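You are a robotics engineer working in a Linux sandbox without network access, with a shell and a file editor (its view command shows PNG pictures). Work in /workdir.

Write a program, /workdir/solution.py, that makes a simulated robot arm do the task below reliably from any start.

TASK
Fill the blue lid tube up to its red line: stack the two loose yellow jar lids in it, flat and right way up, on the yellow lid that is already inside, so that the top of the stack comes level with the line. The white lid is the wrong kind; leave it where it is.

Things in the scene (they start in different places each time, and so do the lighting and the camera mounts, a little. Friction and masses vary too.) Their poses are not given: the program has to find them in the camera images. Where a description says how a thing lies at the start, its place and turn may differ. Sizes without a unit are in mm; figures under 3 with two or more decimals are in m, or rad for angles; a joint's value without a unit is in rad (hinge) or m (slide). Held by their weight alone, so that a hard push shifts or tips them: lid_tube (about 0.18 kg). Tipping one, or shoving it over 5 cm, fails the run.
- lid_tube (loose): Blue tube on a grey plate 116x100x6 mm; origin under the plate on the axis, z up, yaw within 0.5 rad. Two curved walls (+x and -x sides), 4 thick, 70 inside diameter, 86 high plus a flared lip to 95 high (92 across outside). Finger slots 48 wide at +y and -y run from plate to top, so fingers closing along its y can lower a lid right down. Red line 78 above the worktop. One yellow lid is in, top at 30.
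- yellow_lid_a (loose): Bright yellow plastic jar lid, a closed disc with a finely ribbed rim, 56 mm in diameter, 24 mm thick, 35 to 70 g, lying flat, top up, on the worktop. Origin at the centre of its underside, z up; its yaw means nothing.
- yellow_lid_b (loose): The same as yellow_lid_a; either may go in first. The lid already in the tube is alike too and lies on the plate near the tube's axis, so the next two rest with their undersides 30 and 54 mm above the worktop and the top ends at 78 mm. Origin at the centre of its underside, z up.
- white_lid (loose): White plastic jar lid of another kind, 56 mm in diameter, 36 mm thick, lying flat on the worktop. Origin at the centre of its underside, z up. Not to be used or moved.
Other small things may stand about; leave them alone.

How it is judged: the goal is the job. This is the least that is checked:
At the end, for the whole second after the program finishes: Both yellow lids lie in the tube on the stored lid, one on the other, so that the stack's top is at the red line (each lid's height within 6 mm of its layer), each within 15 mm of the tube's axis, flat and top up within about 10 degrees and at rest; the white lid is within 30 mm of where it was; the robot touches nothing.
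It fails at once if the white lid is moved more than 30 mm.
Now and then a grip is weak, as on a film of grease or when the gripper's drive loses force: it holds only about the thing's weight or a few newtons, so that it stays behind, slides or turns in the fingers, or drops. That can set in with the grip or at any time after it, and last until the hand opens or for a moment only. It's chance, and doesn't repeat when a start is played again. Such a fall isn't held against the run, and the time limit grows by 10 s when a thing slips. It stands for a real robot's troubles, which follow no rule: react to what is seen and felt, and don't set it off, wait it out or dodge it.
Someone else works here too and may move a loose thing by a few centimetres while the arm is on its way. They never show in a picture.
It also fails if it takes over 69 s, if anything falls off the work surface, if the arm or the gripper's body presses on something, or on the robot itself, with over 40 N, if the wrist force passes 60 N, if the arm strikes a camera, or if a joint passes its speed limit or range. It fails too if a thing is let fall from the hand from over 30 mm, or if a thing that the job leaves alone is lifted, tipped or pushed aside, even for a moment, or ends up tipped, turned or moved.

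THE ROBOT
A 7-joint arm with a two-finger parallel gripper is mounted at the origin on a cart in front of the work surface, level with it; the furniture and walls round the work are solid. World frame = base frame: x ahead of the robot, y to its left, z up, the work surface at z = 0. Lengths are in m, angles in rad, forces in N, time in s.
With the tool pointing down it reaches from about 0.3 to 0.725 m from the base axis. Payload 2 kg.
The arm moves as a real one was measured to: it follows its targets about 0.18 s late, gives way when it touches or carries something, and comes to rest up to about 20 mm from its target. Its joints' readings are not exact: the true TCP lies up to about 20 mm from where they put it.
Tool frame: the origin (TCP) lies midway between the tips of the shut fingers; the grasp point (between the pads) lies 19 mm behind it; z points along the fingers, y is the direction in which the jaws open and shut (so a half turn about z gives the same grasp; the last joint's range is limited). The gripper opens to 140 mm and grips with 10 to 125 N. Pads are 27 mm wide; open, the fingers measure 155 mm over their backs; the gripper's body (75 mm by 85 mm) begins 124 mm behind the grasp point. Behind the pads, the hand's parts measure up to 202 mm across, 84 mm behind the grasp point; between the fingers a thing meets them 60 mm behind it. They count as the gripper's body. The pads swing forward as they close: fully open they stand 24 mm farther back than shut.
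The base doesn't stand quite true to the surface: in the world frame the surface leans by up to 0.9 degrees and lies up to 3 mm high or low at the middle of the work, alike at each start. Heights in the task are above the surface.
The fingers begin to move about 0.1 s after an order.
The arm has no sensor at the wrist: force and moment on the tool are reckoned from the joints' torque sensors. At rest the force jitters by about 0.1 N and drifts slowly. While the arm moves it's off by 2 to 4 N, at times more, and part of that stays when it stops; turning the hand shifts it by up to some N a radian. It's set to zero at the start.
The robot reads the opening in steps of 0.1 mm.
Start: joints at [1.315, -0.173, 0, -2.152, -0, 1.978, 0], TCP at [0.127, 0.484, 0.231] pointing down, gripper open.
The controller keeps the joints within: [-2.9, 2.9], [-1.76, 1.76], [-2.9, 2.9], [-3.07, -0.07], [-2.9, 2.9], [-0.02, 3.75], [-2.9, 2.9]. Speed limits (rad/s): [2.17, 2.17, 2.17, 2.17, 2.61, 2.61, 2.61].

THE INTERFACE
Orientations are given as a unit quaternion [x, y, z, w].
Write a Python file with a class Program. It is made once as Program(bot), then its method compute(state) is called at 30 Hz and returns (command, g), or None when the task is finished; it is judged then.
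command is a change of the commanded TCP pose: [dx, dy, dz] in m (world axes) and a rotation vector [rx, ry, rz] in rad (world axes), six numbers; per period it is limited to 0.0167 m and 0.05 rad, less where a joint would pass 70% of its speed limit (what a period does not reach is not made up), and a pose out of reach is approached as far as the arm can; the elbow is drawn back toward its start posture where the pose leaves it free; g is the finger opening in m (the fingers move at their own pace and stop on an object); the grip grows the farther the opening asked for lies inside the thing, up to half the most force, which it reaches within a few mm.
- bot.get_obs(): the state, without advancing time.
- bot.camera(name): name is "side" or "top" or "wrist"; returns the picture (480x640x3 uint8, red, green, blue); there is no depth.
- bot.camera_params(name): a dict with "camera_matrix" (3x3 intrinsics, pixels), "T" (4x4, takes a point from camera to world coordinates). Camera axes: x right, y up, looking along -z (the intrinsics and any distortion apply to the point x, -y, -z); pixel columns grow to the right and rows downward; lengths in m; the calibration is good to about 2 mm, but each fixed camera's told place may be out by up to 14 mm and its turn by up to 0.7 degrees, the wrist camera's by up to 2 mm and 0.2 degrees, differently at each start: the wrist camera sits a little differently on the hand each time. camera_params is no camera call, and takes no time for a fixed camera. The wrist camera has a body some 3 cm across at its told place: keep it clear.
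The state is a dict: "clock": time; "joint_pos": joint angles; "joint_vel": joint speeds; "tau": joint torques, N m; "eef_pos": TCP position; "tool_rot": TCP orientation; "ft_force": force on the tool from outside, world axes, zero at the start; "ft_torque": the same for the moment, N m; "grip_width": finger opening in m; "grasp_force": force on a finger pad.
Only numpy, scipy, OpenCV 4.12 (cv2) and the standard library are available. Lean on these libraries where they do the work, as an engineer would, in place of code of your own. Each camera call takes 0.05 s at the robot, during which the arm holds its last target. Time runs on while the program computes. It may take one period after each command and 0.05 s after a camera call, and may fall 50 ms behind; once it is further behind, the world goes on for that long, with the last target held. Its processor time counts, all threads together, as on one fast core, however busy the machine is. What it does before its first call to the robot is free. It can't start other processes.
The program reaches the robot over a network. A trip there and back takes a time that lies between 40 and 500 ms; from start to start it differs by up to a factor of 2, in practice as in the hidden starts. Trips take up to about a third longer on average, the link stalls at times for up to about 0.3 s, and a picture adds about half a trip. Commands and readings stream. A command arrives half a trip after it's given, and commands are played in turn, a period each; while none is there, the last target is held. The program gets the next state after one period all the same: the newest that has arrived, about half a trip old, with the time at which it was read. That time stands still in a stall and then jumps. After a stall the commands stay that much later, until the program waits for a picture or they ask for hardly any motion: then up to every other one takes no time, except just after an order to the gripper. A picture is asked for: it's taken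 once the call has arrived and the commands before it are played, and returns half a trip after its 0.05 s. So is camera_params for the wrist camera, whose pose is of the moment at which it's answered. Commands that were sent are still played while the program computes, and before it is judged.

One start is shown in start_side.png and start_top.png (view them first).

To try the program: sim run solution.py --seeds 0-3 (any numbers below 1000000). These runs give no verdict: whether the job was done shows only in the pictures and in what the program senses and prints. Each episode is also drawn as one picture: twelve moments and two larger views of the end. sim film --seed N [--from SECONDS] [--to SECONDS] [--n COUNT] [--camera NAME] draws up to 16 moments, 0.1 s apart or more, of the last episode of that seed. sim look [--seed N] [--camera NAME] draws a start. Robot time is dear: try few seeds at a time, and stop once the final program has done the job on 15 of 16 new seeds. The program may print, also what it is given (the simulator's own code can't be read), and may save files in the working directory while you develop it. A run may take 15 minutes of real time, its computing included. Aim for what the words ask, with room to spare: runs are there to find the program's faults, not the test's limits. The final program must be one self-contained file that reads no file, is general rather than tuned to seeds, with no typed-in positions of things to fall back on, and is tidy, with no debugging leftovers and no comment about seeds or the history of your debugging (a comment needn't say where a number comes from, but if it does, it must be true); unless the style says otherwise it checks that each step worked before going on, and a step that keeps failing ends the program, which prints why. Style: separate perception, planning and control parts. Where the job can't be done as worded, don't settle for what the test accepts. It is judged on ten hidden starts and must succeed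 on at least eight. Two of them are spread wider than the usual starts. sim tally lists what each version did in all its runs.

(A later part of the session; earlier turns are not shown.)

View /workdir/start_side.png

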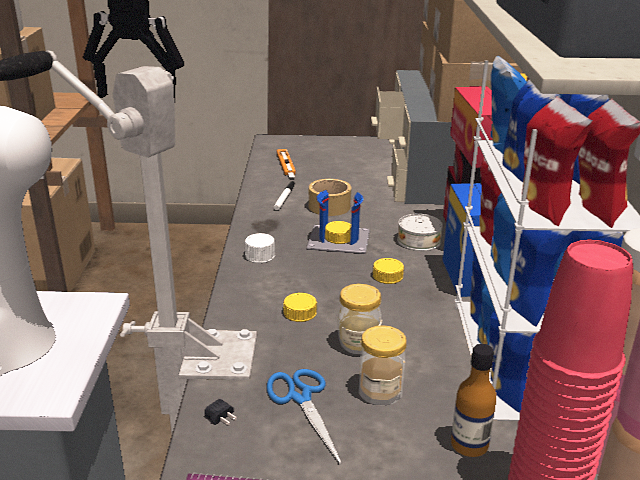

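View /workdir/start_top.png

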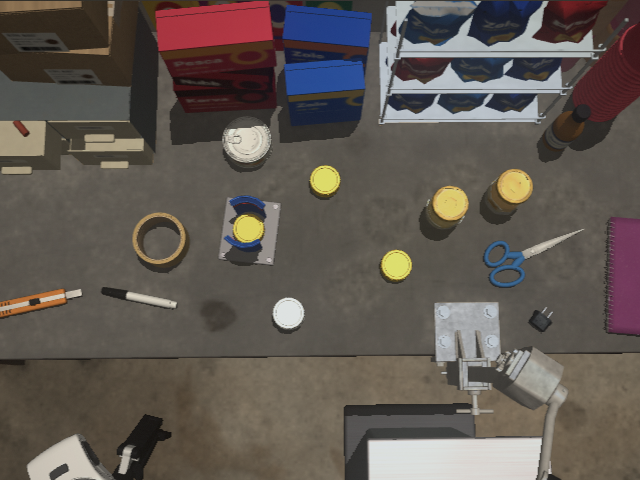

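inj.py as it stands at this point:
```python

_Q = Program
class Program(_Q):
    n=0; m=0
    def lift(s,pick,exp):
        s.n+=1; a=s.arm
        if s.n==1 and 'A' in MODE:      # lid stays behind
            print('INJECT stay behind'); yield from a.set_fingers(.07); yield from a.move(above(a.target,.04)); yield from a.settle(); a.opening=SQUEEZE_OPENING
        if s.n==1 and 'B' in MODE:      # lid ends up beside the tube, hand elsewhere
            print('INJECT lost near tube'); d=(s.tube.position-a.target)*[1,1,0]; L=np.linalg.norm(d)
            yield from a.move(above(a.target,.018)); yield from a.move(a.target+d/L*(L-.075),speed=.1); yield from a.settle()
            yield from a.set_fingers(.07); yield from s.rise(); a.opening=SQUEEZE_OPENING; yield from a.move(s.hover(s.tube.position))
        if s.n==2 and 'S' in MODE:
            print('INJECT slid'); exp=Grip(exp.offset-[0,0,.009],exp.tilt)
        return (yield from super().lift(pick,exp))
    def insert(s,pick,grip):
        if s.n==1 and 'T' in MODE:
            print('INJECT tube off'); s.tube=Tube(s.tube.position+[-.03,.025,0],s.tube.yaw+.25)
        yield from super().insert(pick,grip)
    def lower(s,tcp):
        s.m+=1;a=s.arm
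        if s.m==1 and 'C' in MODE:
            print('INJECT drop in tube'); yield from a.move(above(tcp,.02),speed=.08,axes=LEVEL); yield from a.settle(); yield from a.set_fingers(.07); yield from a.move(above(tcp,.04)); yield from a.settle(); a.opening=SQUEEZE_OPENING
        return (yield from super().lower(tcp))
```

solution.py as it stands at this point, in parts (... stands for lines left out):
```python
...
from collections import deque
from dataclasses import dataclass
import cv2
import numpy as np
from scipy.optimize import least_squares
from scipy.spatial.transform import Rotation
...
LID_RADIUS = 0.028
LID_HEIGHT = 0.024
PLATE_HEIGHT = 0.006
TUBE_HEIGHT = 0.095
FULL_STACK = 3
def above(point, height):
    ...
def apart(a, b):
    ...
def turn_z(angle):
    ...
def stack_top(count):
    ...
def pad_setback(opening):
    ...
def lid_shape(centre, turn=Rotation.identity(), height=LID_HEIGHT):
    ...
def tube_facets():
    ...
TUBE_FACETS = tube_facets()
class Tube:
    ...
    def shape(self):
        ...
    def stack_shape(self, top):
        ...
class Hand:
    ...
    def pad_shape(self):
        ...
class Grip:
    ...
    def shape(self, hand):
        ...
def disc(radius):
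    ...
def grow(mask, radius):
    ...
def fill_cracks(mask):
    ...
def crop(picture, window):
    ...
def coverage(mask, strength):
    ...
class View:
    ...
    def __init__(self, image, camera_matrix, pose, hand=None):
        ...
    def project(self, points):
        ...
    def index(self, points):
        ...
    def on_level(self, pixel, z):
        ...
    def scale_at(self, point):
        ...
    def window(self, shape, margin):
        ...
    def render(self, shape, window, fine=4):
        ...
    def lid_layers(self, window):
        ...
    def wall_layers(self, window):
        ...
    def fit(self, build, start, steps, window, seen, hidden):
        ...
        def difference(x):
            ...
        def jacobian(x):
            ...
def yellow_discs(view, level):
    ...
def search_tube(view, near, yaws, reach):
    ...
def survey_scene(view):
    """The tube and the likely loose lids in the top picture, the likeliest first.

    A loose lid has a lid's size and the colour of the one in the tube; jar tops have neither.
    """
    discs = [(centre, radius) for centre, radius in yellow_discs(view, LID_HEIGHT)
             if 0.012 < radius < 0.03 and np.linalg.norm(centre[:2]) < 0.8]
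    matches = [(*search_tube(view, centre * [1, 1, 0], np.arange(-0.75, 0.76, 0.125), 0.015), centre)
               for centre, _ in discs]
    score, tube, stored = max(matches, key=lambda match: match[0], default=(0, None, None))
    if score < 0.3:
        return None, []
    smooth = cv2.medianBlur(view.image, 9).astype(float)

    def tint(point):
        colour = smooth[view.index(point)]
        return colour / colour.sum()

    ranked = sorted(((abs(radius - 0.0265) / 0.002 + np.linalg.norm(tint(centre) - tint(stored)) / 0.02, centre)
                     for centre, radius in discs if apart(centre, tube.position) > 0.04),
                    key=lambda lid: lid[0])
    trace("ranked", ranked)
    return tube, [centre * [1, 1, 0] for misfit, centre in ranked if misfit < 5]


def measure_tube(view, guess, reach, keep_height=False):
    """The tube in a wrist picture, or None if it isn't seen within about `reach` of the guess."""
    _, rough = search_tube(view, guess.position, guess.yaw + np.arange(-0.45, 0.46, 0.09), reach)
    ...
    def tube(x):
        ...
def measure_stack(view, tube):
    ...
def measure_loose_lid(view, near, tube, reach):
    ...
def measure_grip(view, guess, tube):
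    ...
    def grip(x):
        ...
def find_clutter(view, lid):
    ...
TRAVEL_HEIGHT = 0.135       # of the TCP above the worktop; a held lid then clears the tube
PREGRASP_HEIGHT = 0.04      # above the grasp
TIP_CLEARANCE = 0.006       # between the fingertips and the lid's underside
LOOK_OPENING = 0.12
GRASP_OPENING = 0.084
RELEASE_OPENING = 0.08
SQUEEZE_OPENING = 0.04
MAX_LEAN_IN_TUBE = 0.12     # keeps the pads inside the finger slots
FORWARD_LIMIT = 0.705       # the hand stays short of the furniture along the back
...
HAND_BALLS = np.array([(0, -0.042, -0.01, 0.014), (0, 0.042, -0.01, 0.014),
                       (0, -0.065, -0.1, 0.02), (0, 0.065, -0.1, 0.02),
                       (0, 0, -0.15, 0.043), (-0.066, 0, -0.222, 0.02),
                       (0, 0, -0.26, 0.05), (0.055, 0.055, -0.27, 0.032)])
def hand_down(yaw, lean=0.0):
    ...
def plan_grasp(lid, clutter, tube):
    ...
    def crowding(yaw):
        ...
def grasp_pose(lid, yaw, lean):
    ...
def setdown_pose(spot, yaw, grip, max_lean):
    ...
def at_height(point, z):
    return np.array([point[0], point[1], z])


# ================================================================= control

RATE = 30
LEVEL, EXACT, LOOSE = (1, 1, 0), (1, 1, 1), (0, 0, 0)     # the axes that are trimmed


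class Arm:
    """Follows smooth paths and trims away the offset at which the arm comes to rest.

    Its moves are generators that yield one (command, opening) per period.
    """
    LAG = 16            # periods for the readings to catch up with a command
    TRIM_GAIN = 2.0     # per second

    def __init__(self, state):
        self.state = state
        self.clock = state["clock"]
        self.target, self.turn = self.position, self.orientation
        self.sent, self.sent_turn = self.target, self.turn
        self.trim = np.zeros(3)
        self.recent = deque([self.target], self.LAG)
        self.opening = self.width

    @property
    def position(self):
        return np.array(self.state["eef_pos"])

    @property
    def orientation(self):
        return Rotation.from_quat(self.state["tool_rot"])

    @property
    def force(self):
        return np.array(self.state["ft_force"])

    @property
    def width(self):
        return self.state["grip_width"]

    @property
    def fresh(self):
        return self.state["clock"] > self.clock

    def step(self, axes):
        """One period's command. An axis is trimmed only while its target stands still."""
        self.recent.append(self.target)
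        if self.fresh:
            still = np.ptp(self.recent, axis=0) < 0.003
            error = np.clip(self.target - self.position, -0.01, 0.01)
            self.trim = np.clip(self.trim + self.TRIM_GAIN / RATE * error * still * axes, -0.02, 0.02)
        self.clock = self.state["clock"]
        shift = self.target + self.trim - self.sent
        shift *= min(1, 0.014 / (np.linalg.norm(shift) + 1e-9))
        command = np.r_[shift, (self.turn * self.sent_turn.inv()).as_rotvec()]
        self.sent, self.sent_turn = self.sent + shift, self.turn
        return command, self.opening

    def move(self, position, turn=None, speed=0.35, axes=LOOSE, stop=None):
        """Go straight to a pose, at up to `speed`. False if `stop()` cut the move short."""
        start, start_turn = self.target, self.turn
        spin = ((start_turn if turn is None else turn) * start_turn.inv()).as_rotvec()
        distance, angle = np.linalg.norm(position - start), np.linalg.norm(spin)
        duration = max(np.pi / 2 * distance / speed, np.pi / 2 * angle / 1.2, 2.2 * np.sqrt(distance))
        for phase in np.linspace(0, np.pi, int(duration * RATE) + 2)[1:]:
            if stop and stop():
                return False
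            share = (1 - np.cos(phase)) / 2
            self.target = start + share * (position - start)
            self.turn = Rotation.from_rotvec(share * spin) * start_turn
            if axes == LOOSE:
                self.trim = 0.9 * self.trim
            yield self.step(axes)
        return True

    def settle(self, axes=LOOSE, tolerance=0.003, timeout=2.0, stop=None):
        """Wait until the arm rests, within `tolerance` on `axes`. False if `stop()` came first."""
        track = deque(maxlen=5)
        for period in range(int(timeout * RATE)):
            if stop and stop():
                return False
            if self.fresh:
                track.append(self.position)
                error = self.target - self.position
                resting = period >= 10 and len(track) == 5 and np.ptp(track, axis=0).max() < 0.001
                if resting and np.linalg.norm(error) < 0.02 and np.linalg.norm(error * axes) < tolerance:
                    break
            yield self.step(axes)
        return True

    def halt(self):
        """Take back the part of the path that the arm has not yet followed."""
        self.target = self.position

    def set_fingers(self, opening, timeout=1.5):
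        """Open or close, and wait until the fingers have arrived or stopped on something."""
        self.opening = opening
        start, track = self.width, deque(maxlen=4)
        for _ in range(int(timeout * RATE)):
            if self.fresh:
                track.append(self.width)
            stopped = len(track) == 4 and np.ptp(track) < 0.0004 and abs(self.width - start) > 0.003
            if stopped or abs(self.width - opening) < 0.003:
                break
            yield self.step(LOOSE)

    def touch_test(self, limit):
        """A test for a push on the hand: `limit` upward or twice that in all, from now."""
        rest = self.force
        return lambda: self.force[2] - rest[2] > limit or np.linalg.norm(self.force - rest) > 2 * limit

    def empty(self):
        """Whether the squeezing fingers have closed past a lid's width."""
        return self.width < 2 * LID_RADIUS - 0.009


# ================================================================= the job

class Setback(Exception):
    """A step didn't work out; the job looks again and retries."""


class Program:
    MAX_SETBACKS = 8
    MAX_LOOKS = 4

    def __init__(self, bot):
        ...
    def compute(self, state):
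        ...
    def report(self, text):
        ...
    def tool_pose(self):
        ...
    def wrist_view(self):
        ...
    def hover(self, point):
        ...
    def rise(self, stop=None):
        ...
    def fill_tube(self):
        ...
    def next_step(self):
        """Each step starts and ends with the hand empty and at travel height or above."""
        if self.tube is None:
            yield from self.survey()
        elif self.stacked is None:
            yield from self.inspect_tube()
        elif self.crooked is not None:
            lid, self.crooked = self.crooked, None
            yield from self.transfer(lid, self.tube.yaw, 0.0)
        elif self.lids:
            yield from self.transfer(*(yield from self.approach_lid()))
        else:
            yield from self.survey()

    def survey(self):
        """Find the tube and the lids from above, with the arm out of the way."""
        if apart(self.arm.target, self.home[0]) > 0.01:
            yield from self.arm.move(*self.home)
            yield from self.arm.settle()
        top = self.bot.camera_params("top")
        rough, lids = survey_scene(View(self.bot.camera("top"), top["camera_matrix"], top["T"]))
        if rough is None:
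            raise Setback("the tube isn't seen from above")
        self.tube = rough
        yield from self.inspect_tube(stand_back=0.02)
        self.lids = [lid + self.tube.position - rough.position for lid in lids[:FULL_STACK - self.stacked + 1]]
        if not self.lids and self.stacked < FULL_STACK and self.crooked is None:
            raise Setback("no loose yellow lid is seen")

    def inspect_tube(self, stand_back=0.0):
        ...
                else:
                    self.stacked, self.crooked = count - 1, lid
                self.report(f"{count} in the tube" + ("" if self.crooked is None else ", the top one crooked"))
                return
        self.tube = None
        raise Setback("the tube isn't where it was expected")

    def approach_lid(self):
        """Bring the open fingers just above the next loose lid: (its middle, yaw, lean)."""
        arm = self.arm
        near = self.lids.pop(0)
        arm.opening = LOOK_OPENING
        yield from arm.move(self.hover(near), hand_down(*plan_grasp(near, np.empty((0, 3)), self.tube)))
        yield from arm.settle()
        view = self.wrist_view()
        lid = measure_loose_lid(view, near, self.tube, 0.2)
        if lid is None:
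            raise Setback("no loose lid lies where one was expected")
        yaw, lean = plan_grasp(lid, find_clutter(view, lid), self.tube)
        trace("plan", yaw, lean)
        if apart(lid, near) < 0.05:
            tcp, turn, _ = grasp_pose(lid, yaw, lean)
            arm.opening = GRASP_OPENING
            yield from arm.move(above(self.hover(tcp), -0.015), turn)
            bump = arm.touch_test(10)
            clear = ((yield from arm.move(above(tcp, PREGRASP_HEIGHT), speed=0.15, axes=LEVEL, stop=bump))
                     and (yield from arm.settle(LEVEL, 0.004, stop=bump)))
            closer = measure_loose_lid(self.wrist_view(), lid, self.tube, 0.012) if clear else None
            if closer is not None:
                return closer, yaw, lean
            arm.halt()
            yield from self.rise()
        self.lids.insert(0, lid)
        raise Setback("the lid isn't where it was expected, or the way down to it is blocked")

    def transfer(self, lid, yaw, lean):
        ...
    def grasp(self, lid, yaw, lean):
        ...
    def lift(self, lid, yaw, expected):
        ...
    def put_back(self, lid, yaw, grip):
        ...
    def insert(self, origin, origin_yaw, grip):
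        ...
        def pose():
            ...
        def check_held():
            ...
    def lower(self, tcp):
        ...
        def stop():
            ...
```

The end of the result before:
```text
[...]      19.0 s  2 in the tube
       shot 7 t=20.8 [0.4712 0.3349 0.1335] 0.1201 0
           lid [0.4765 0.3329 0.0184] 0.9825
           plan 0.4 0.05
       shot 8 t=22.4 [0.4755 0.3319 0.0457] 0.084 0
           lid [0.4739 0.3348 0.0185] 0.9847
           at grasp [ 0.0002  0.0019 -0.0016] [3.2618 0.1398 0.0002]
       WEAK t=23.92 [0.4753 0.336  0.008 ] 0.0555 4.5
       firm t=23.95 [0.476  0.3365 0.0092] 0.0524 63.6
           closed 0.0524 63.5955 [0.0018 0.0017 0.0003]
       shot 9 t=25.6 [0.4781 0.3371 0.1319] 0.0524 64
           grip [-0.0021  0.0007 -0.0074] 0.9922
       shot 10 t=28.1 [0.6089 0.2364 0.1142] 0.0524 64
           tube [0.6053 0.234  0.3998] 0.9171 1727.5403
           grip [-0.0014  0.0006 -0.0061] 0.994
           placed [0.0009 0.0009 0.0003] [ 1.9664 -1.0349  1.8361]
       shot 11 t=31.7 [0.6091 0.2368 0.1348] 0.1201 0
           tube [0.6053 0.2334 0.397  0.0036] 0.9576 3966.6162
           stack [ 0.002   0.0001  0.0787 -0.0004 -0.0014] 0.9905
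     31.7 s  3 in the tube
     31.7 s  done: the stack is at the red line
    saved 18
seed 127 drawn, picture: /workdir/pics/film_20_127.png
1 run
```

```bash
cd /workdir; sim film --seed 134 --from 14.5 --to 19 --n 4 --camera top; sim film --seed 134 --from 14.5 --to 19 --n 4 --camera side; python3 - <<'E'
import pickle,cv2,numpy as np,glob,os
ims=[cv2.resize(pickle.load(open(f'd/run{r}.pkl','rb'))[0][i][0][150:390,200:440,::-1],None,fx=2.5,fy=2.5) for r,i in ((13,3),(14,3),(16,5))]
cv2.imwrite('m.png',np.hstack(ims))
f=sorted(glob.glob('pics/part_*134.png')); a=[cv2.imread(x) for x in f]; print([x.shape for x in a]); cv2.imwrite('m2.png',np.vstack(a))
E
```

View /workdir/m.png

View /workdir/m2.png

```text
picture: /workdir/pics/part_2_134.png
picture: /workdir/pics/part_3_134.png
[(900, 1200, 3), (900, 1200, 3)]
```

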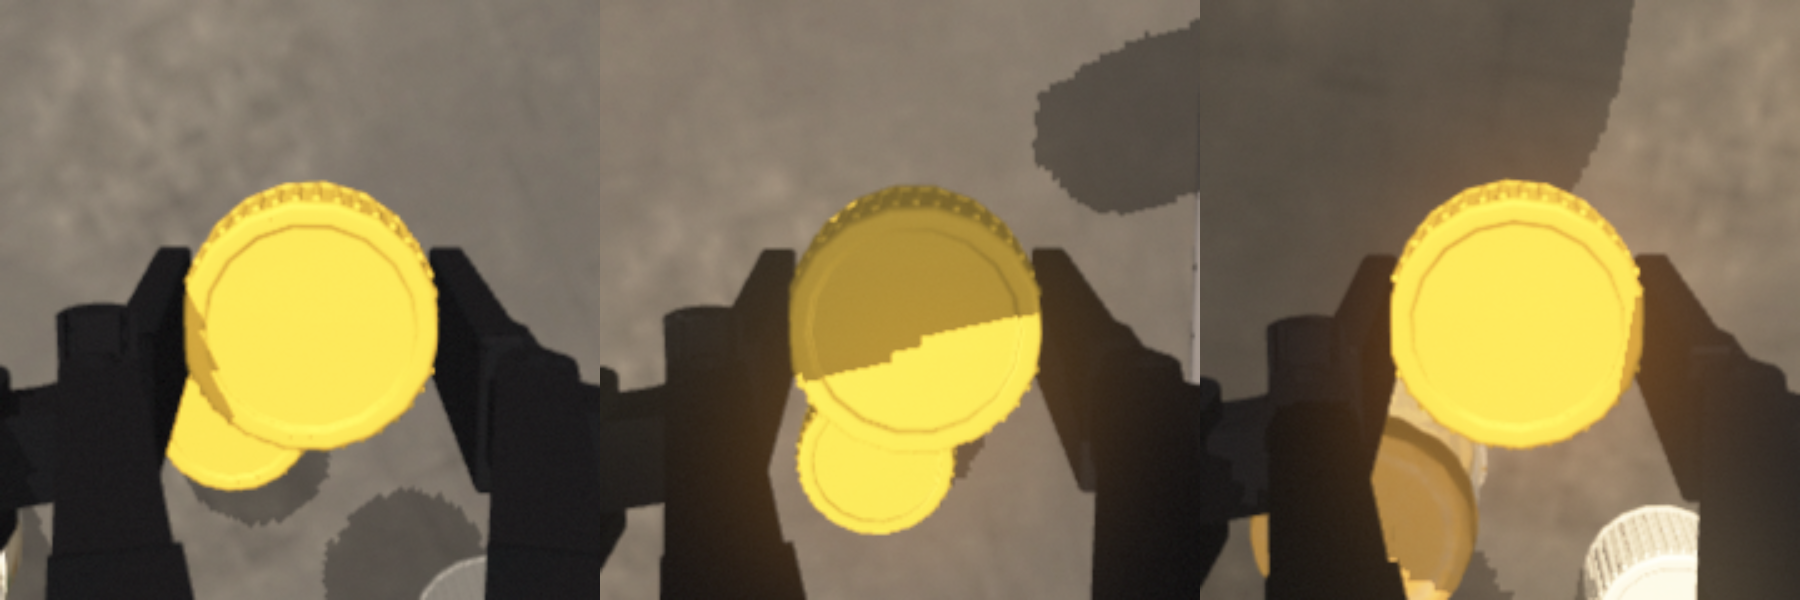

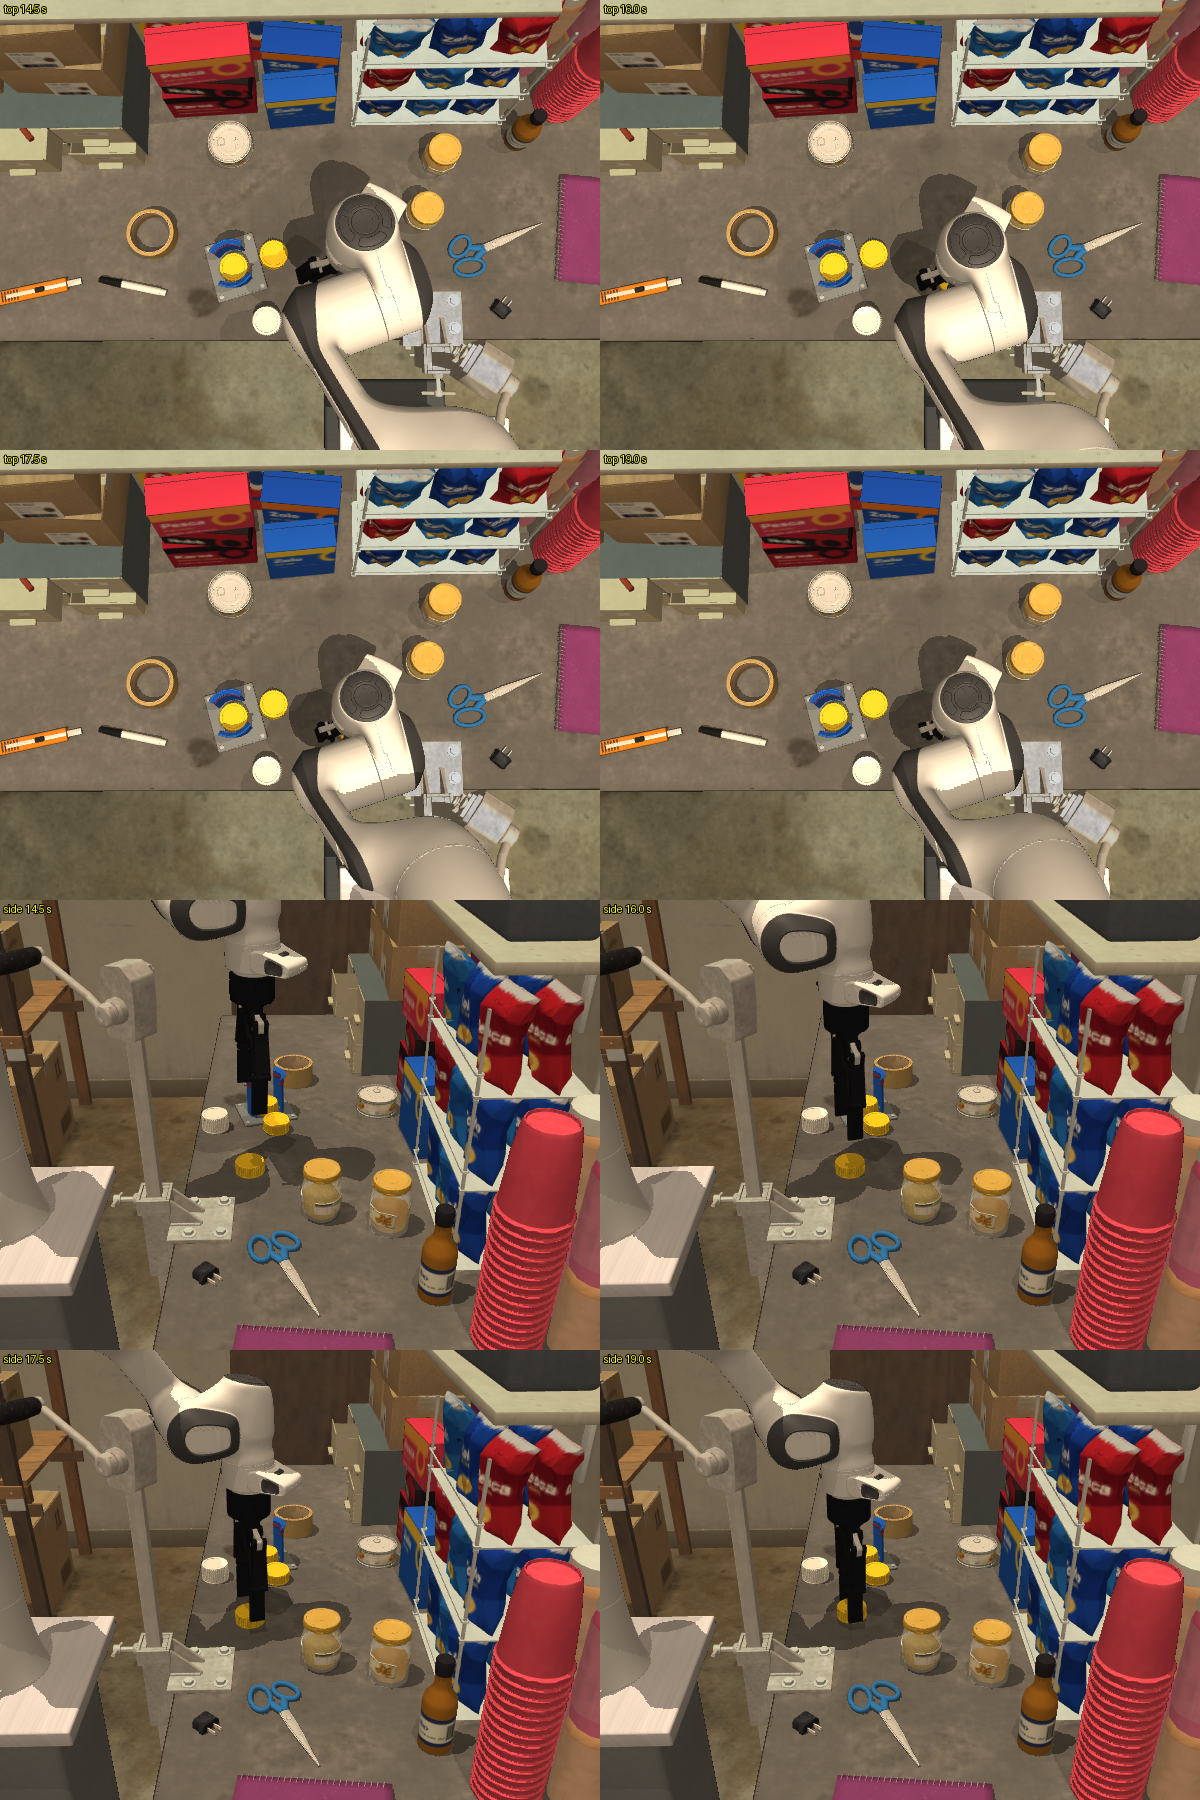

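```bash
cd /workdir; python3 - <<'E'
import re
s=open('work.py').read()
def rep(a,b):
    global s
    assert s.count(a)==1,a
    s=s.replace(a,b)
rep('''            lid, self.crooked = self.crooked, None
            self.count_setback("the top lid isn't lying flat")
            yield from self.transfer(Pick(lid, self.tube.yaw, lean_at_tube(self.tube)))
''','''            yield from self.reseat()
''')
rep('''    def approach_lid(self):''','''    def reseat(self):
        """Take the crooked top lid out of the tube and lay it in again."""
        self.reseats += 1
        if self.reseats > self.MAX_RESEATS:
            raise Stuck("the top lid still doesn't lie flat")
        self.report("the top lid doesn't lie flat; laying it again")
        lid, self.crooked = self.crooked, None
        yield from self.transfer(Pick(lid, self.tube.yaw, lean_at_tube(self.tube)))

    def approach_lid(self):''')
rep("    MAX_LOOKS = 4\n","    MAX_RESEATS = 2\n    MAX_LOOKS = 4\n")
rep("        self.setbacks = 0\n","        self.setbacks = self.reseats = 0\n")
rep('''    """How the lid sits between the fingers; it is taken to have turned only if nothing else fits."""''','''    """How the lid sits between the fingers, or the guess if the picture is unclear.

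    The lid is taken to have turned only if a shift alone doesn't fit.
    """''')
rep('''        self.lids = [lid + self.tube.position - rough.position for lid in lids[:FULL_STACK - self.stacked + 1]]
''','''        camera_error = self.tube.position - rough.position
        wanted = FULL_STACK - self.stacked + 1      # one spare, in case one is no lid after all
        self.lids = [lid + camera_error for lid in lids[:wanted]]
''')
rep('''                resting = period >= 10 and len(track) == 5 and np.ptp(track, axis=0).max() < 0.001
''','''                resting = period >= 10 and len(track) == 5 and np.ptp(track, axis=0).max() < 0.001
''')
rep('''    ranked = sorted(((abs(radius - 0.0265) / 0.002 + np.linalg.norm(tint(centre) - tint(stored)) / 0.02, centre)
                     for centre, radius in discs if radius > 0.022 and apart(centre, tube.position) > 0.04),
                    key=lambda lid: lid[0])
    return tube, [centre * [1, 1, 0] for misfit, centre in ranked if misfit < 6.5]
''','''    def misfit(centre, radius):
        return abs(radius - 0.0265) / 0.002 + np.linalg.norm(tint(centre) - tint(stored)) / 0.02

    lids = [(centre, radius) for centre, radius in discs
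            if radius > 0.022 and apart(centre, tube.position) > 0.04 and misfit(centre, radius) < 6.5]
    return tube, [centre * [1, 1, 0] for centre, _ in sorted(lids, key=lambda lid: misfit(*lid))]
''')
open('work.py','w').write(s)
open('solution.py','w').write(re.sub(r'(?m)^ *trace\(.*\n','',s))
d=open('inj.py').read()
d=d.replace("s.n==2 and 'S'","s.n==1 and 'S'").replace("[0,0,.009]","[0,0,.010]")+'''    def let_go(s):
        yield from super().let_go()
        if s.n==2 and 'R' in MODE: print('INJECT forget lids'); s.lids=[]
'''
open('inj.py','w').write(d)
E
cat work.py dev.py > t.py; (cat t.py inj.py; echo "MODE='SR'") > ta.py; sim run ta.py --seeds 102 | cut -c1-150; grep -n trace solution.py; sed -n '/^# =* the job/,$p' solution.py
```

```text
seed 102: ran (49.92 s, 0.47 s of it while the program computed)
  peaks (forces smoothed over 0.04 s; joint_speed as a share of its limit): {'wrist_N': 10.95, 'joint_speed': 0.44}; upsets: ['yellow_lid_a was moved 
  printed:
           survey [0.49, 1.1]
       shot 0 t=2.9 [0.3891 0.3011 0.1335] 0.1201 0
           tube [ 0.4141  0.2972 -0.2131  0.0031] 0.9682 5721.8369
           stack [0.0014 0.     0.0319 0.0017 0.0004] 0.9903
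      2.9 s  1 in the tube
       shot 1 t=5.0 [0.6633 0.2342 0.1348] 0.1201 0
           lid [0.649  0.238  0.0202] 0.9834
           plan -0.35 0.1
       shot 2 t=6.7 [0.6489 0.2385 0.0484] 0.084 0
           lid [0.6484 0.239  0.0199] 0.9846
           at grasp [ 0.0018  0.0008 -0.0031] [1.1312 0.1156 0.6675]
       WEAK t=9.02 [0.6513 0.2393 0.0091] 0.0555 5.3
       firm t=9.04 [0.6518 0.2395 0.01  ] 0.0524 63.7
           closed 0.0524 63.5064 [0.0036 0.0014 0.0007]
    INJECT slid
       shot 3 t=10.7 [0.6527 0.2421 0.1336] 0.0524 64
           grip [-0.0035 -0.0001 -0.006 ] 0.9945
     16.1 s  setback: the lid has slid in the fingers
       shot 4 t=16.9 [0.655  0.2403 0.1324] 0.1201 0
           lid [0.6509 0.2371 0.02  ] 0.982
           plan -0.35 0.1
       shot 5 t=18.5 [0.6494 0.2342 0.0471] 0.084 0
           lid [0.649  0.2385 0.0189] 0.9839
           at grasp [ 0.0003  0.0019 -0.0027] [0.9232 1.212  0.4865]
       WEAK t=20.88 [0.6502 0.2401 0.0079] 0.0555 6.2
       firm t=20.91 [0.651  0.2405 0.0093] 0.0524 63.6
           closed 0.0524 63.575 [0.002  0.0026 0.0005]
       shot 6 t=22.6 [0.6552 0.238  0.1336] 0.0524 64
           grip [-0.0007 -0.0002 -0.0067] 0.9955
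       shot 7 t=24.9 [0.4133 0.2935 0.119 ] 0.0524 64
           tube [ 0.4141  0.2976 -0.2055] 0.9327 1908.8372
           grip [ 0.0004 -0.0004 -0.0057] 0.9939
           placed [ 0.0004  0.0004 -0.0011] [0.137  0.465  2.8944]
    INJECT forget lids
       shot 8 t=29.4 [0.4176 0.294  0.1345] 0.1201 0
           tube [ 0.414   0.2967 -0.208   0.0039] 0.9617 4556.2197
           stack [ 0.0027 -0.0011  0.0544  0.0025  0.0006] 0.989
     29.4 s  2 in the tube
           survey [0.18, 1.09]
       shot 9 t=34.6 [0.3877 0.3031 0.1334] 0.1201 0
           tube [ 0.4142  0.2969 -0.2128  0.0033] 0.9662 5034.6729
           stack [ 0.0022 -0.0012  0.0554  0.002   0.0005] 0.9911
     34.6 s  2 in the tube
       shot 10 t=36.3 [0.4295 0.1751 0.1358] 0.1201 0
           lid [0.4287 0.17   0.0156] 0.9793
           plan -1.1 0.0
       shot 11 t=38.9 [0.4278 0.1696 0.0438] 0.084 0
           lid [0.4274 0.1735 0.0158] 0.9823
           at grasp [-0.0007  0.0013 -0.0006] [ 0.8196 -0.5737  0.9063]
       WEAK t=40.45 [0.4269 0.1745 0.0056] 0.0541 36.8
       firm t=40.48 [0.4281 0.175  0.0071] 0.0526 63.1
           closed 0.0526 63.0919 [0.001  0.0017 0.0014]
       shot 12 t=42.2 [0.431 0.173 0.133] 0.0526 63
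           grip [ 0.     -0.0004 -0.0074] 0.9906
       shot 13 t=45.1 [0.4149 0.2979 0.1171] 0.0526 63
           tube [ 0.4137  0.2966 -0.211 ] 0.9237 1644.9421
           grip [ 0.0002 -0.0003 -0.0073] 0.9947
           placed [-0.0004  0.      0.0002] [-0.1221 -0.4615  7.2525]
       shot 14 t=48.5 [0.4195 0.2978 0.136 ] 0.1201 0
           tube [ 0.4137  0.2965 -0.211   0.0041] 0.9658 3839.7319
           stack [ 0.002  -0.0009  0.0779  0.0026  0.0002] 0.9882
     48.5 s  3 in the tube
     48.5 s  done: the stack is at the red line
    saved 19
seed 102 drawn, picture: /workdir/pics/film_21_102.png
1 run
# ================================================================= the job

class Setback(Exception):
    """A step didn't work out; the job looks again and retries."""


class Stuck(Exception):
    """The job can't go on."""


class Program:
    MAX_SETBACKS = 6
    MAX_RESEATS = 2
    MAX_LOOKS = 4

    def __init__(self, bot):
        self.bot = bot
        self.arm = Arm(bot.get_obs())
        self.home = self.arm.target, self.arm.turn
        wrist = bot.camera_params("wrist")
        self.wrist_matrix = wrist["camera_matrix"]
        self.wrist_mount = np.linalg.solve(self.tool_pose(), wrist["T"])
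        self.tube = None
        self.lids = []          # where loose lids are expected
        self.stacked = None     # lids lying flat in the tube; None when it needs another look
        self.crooked = None     # the middle of a lid that is in the tube but not flat
        self.setbacks = self.reseats = 0
        self.job = self.fill_tube()

    def compute(self, state):
        self.arm.state = state
        return next(self.job, None)

    def report(self, text):
        print(f"{self.arm.state['clock']:5.1f} s  {text}")

    def tool_pose(self):
        pose = np.eye(4)
        pose[:3, :3], pose[:3, 3] = self.arm.orientation.as_matrix(), self.arm.position
        return pose

    def wrist_view(self):
        image = self.bot.camera("wrist")
        arm = self.arm
        arm.state = self.bot.get_obs()
        return View(image, self.wrist_matrix, self.tool_pose() @ self.wrist_mount,
                    Hand(arm.position, arm.orientation, arm.width))

    def hover(self, point):
        """The place at travel height over a point."""
        return at_height(point, self.tube.position[2] + TRAVEL_HEIGHT)

    def rise(self, stop=None):
        return self.arm.move(self.hover(self.arm.target), speed=0.2, stop=stop)

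    def fill_tube(self):
        try:
            while self.stacked != FULL_STACK:
                try:
                    yield from self.next_step()
                except Setback as setback:
                    self.count_setback(setback)
        except Stuck as reason:
            self.report(f"giving up: {reason}")
        else:
            self.report("done: the stack is at the red line")

    def count_setback(self, reason):
        self.setbacks += 1
        if self.setbacks > self.MAX_SETBACKS:
            raise Stuck(f"too many setbacks, the last being that {reason}")
        self.report(f"setback: {reason}")

    def next_step(self):
        """Each step starts and ends with the hand empty and at travel height or above."""
        if self.tube is None:
            yield from self.survey()
        elif self.stacked is None:
            yield from self.inspect_tube()
        elif self.crooked is not None:
            yield from self.reseat()
        elif self.lids:
            yield from self.transfer((yield from self.approach_lid()))
        else:
            yield from self.survey()

    def survey(self):
        """Find the tube and the lids from above, with the arm out of the way."""
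        if apart(self.arm.target, self.home[0]) > 0.01:
            yield from self.arm.move(*self.home)
            yield from self.arm.settle()
        top = self.bot.camera_params("top")
        rough, lids = survey_scene(View(self.bot.camera("top"), top["camera_matrix"], top["T"]))
        if rough is None:
            raise Setback("the tube isn't seen from above")
        self.tube = rough
        yield from self.inspect_tube(stand_back=0.02)
        camera_error = self.tube.position - rough.position
        wanted = FULL_STACK - self.stacked + 1      # one spare, in case one is no lid after all
        self.lids = [lid + camera_error for lid in lids[:wanted]]
        if not self.lids and self.stacked < FULL_STACK and self.crooked is None:
            raise Setback("no loose yellow lid is seen")

    def inspect_tube(self, stand_back=0.0):
        """Measure the tube and the stack in it with the hand open above them."""
        arm = self.arm
        self.stacked = None
        for _ in range(self.MAX_LOOKS):
            arm.opening = LOOK_OPENING
            yield from arm.move(self.hover(self.tube.position - [stand_back, 0, 0]),
                                hand_down(self.tube.yaw, lean_at_tube(self.tube)))
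            yield from arm.settle()
            view = self.wrist_view()
            self.tube, stand_back = measure_tube(view, self.tube, 0.09), 0.0
            if self.tube is None:
                break
            if apart(self.tube.position, arm.position) < 0.045:
                count, lid, flat = measure_stack(view, self.tube)
                if flat or count == 1:
                    self.stacked, self.crooked = count, None
                else:
                    self.stacked, self.crooked = count - 1, lid
                self.report(f"{count} in the tube")
                return
        self.tube = None
        raise Setback("the tube isn't where it was expected")

    def reseat(self):
        """Take the crooked top lid out of the tube and lay it in again."""
        self.reseats += 1
        if self.reseats > self.MAX_RESEATS:
            raise Stuck("the top lid still doesn't lie flat")
        self.report("the top lid doesn't lie flat; laying it again")
        lid, self.crooked = self.crooked, None
        yield from self.transfer(Pick(lid, self.tube.yaw, lean_at_tube(self.tube)))

    def approach_lid(self):
        """Bring the open fingers just above the next loose lid, and return the pick."""
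        arm = self.arm
        near = self.lids.pop(0)
        arm.opening = LOOK_OPENING
        for _ in range(self.MAX_LOOKS):
            pick = plan_grasp(near, np.empty((0, 3)), self.tube)
            yield from arm.move(self.hover(near), hand_down(pick.yaw, pick.lean))
            yield from arm.settle()
            view = self.wrist_view()
            lid = measure_loose_lid(view, near, self.tube, 0.2)
            if lid is None:
                raise Setback("no loose lid lies where one was expected")
            if apart(lid, near) < 0.04:
                break
            near = lid
        pick = plan_grasp(lid, find_clutter(view, lid), self.tube)
        tcp, turn, _ = grasp_pose(pick)
        arm.opening = GRASP_OPENING
        yield from arm.move(above(self.hover(tcp), -0.015), turn)
        bump = arm.touch_test(10)
        clear = ((yield from arm.move(above(tcp, PREGRASP_HEIGHT), speed=0.15, axes=LEVEL, stop=bump))
                 and (yield from arm.settle(LEVEL, 0.004, stop=bump)))
        closer = measure_loose_lid(self.wrist_view(), lid, self.tube, 0.012) if clear else None
        if closer is None:
            arm.halt()
            yield from self.rise()
            self.lids.insert(0, lid)
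            raise Setback("the lid has moved" if clear else "the way down to the lid is blocked")
        return Pick(closer, pick.yaw, pick.lean)

    def transfer(self, pick):
        """Take the lid below the hand and lay it on the stack."""
        arm = self.arm
        try:
            grip = yield from self.grasp(pick)
            grip = yield from self.lift(pick, grip)
            yield from self.insert(pick, grip)
        except Setback:
            arm.halt()
            if apart(arm.position, self.tube.position) < 0.07:      # it may be in the tube
                self.stacked = None
                self.lids.append(arm.position)
            else:
                self.lids.insert(0, arm.position)
            yield from self.let_go()
            raise
        self.stacked = None
        yield from self.let_go()

    def let_go(self):
        yield from self.arm.set_fingers(RELEASE_OPENING)
        yield from self.rise()

    def grasp(self, pick):
        """Close on the lid; a grip that feels weak is taken afresh."""
        arm = self.arm
        tcp, turn, grip = grasp_pose(pick)
        arm.opening = GRASP_OPENING
        bump = arm.touch_test(7)
        clear = ((yield from arm.move(tcp, turn, speed=0.08, axes=LEVEL, stop=bump))
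                 and (yield from arm.settle(EXACT, timeout=1.2, stop=bump)))
        if not clear:
            if arm.position[2] > tcp[2] + 0.006:
                raise Setback("the fingers met something on the way down")
            arm.target = above(arm.position, 0.006)
            yield from arm.settle()
        yield from arm.set_fingers(SQUEEZE_OPENING)
        if arm.weak() and not arm.empty():
            self.report("the grip is weak; gripping again")
            yield from arm.set_fingers(RELEASE_OPENING)
            yield from arm.set_fingers(SQUEEZE_OPENING)
        if abs(arm.width - 2 * LID_RADIUS) > 0.008:
            raise Setback(f"the fingers closed to {arm.width * 1000:.0f} mm, which is no lid's width")
        return grip

    def lift(self, pick, expected):
        """Lift the lid and see how it sits; put it back if it has slid or turned."""
        arm = self.arm
        if not ((yield from self.rise(arm.empty)) and (yield from arm.settle(stop=arm.empty))):
            raise Setback("the lid slipped out on the way up")
        grip = measure_grip(self.wrist_view(), expected, self.tube)
        if grip.offset[2] > expected.offset[2] + 0.01 or abs(grip.tilt - expected.tilt) > 0.35:
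            yield from self.put_back(pick, grip)
            raise Setback("the lid has slid in the fingers")
        return grip

    def put_back(self, pick, grip):
        """Lay the held lid down where it was taken from."""
        tcp, turn = setdown_pose(above(pick.lid, -LID_HEIGHT / 2), pick.yaw, grip, (pick.lean, pick.lean))
        for _ in range(2):
            yield from self.rise()
            yield from self.arm.move(self.hover(tcp), turn)
            yield from self.arm.settle(LEVEL, 0.004)
            if (yield from self.lower(tcp)) or self.arm.empty():
                return
        raise Stuck("the held lid can't be put down")

    def insert(self, pick, grip):
        """Line the held lid up with the tube and lower it on to the stack."""
        arm = self.arm
        layer = stack_top(self.stacked)

        def pose():
            return setdown_pose(above(self.tube.position, layer), self.tube.yaw, grip,
                                (lean_at_tube(self.tube), MAX_LEAN_IN_TUBE))

        def check_held():
            if arm.empty():
                raise Setback("the lid slipped out on the way to the stack")

        tcp, turn = pose()
        yield from arm.move(self.hover(tcp), turn, stop=arm.empty)
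        for _ in range(self.MAX_LOOKS):
            entry = above(tcp, TUBE_HEIGHT - layer + ENTRY_CLEARANCE)
            yield from arm.move(entry, turn, speed=0.15, axes=LEVEL, stop=arm.empty)
            yield from arm.settle(LEVEL, 0.004, 1.5, arm.empty)
            check_held()
            view = self.wrist_view()
            tube = measure_tube(view, self.tube, 0.07, keep_height=True)
            if tube is None:
                break
            self.tube, grip = tube, measure_grip(view, grip, tube)
            tcp, turn = pose()
            if apart(tcp, arm.position) > 0.006 or (turn * arm.turn.inv()).magnitude() > 0.08:
                continue
            down = yield from self.lower(tcp)
            check_held()
            if down:
                return
            self.report("the lid met something on the way in")
            yield from self.rise()
        self.stacked = None
        yield from self.put_back(pick, grip)
        raise Setback("the lid couldn't be lined up with the tube")

    def lower(self, tcp):
        """Lower the held lid until it touches, or a little past `tcp`. True if it may be let go."""
        arm = self.arm
        touch = arm.touch_test(5)

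        def stop():
            return touch() or arm.empty()

        if not ((yield from arm.move(above(tcp, 0.006), speed=0.08, axes=LEVEL, stop=stop))
                and (yield from arm.move(above(tcp, -0.004), speed=0.03, axes=LEVEL, stop=stop))
                and (yield from arm.settle(EXACT, 0.005, 1.0, stop))):
            arm.halt()
        return arm.position[2] < tcp[2] + 0.015
```

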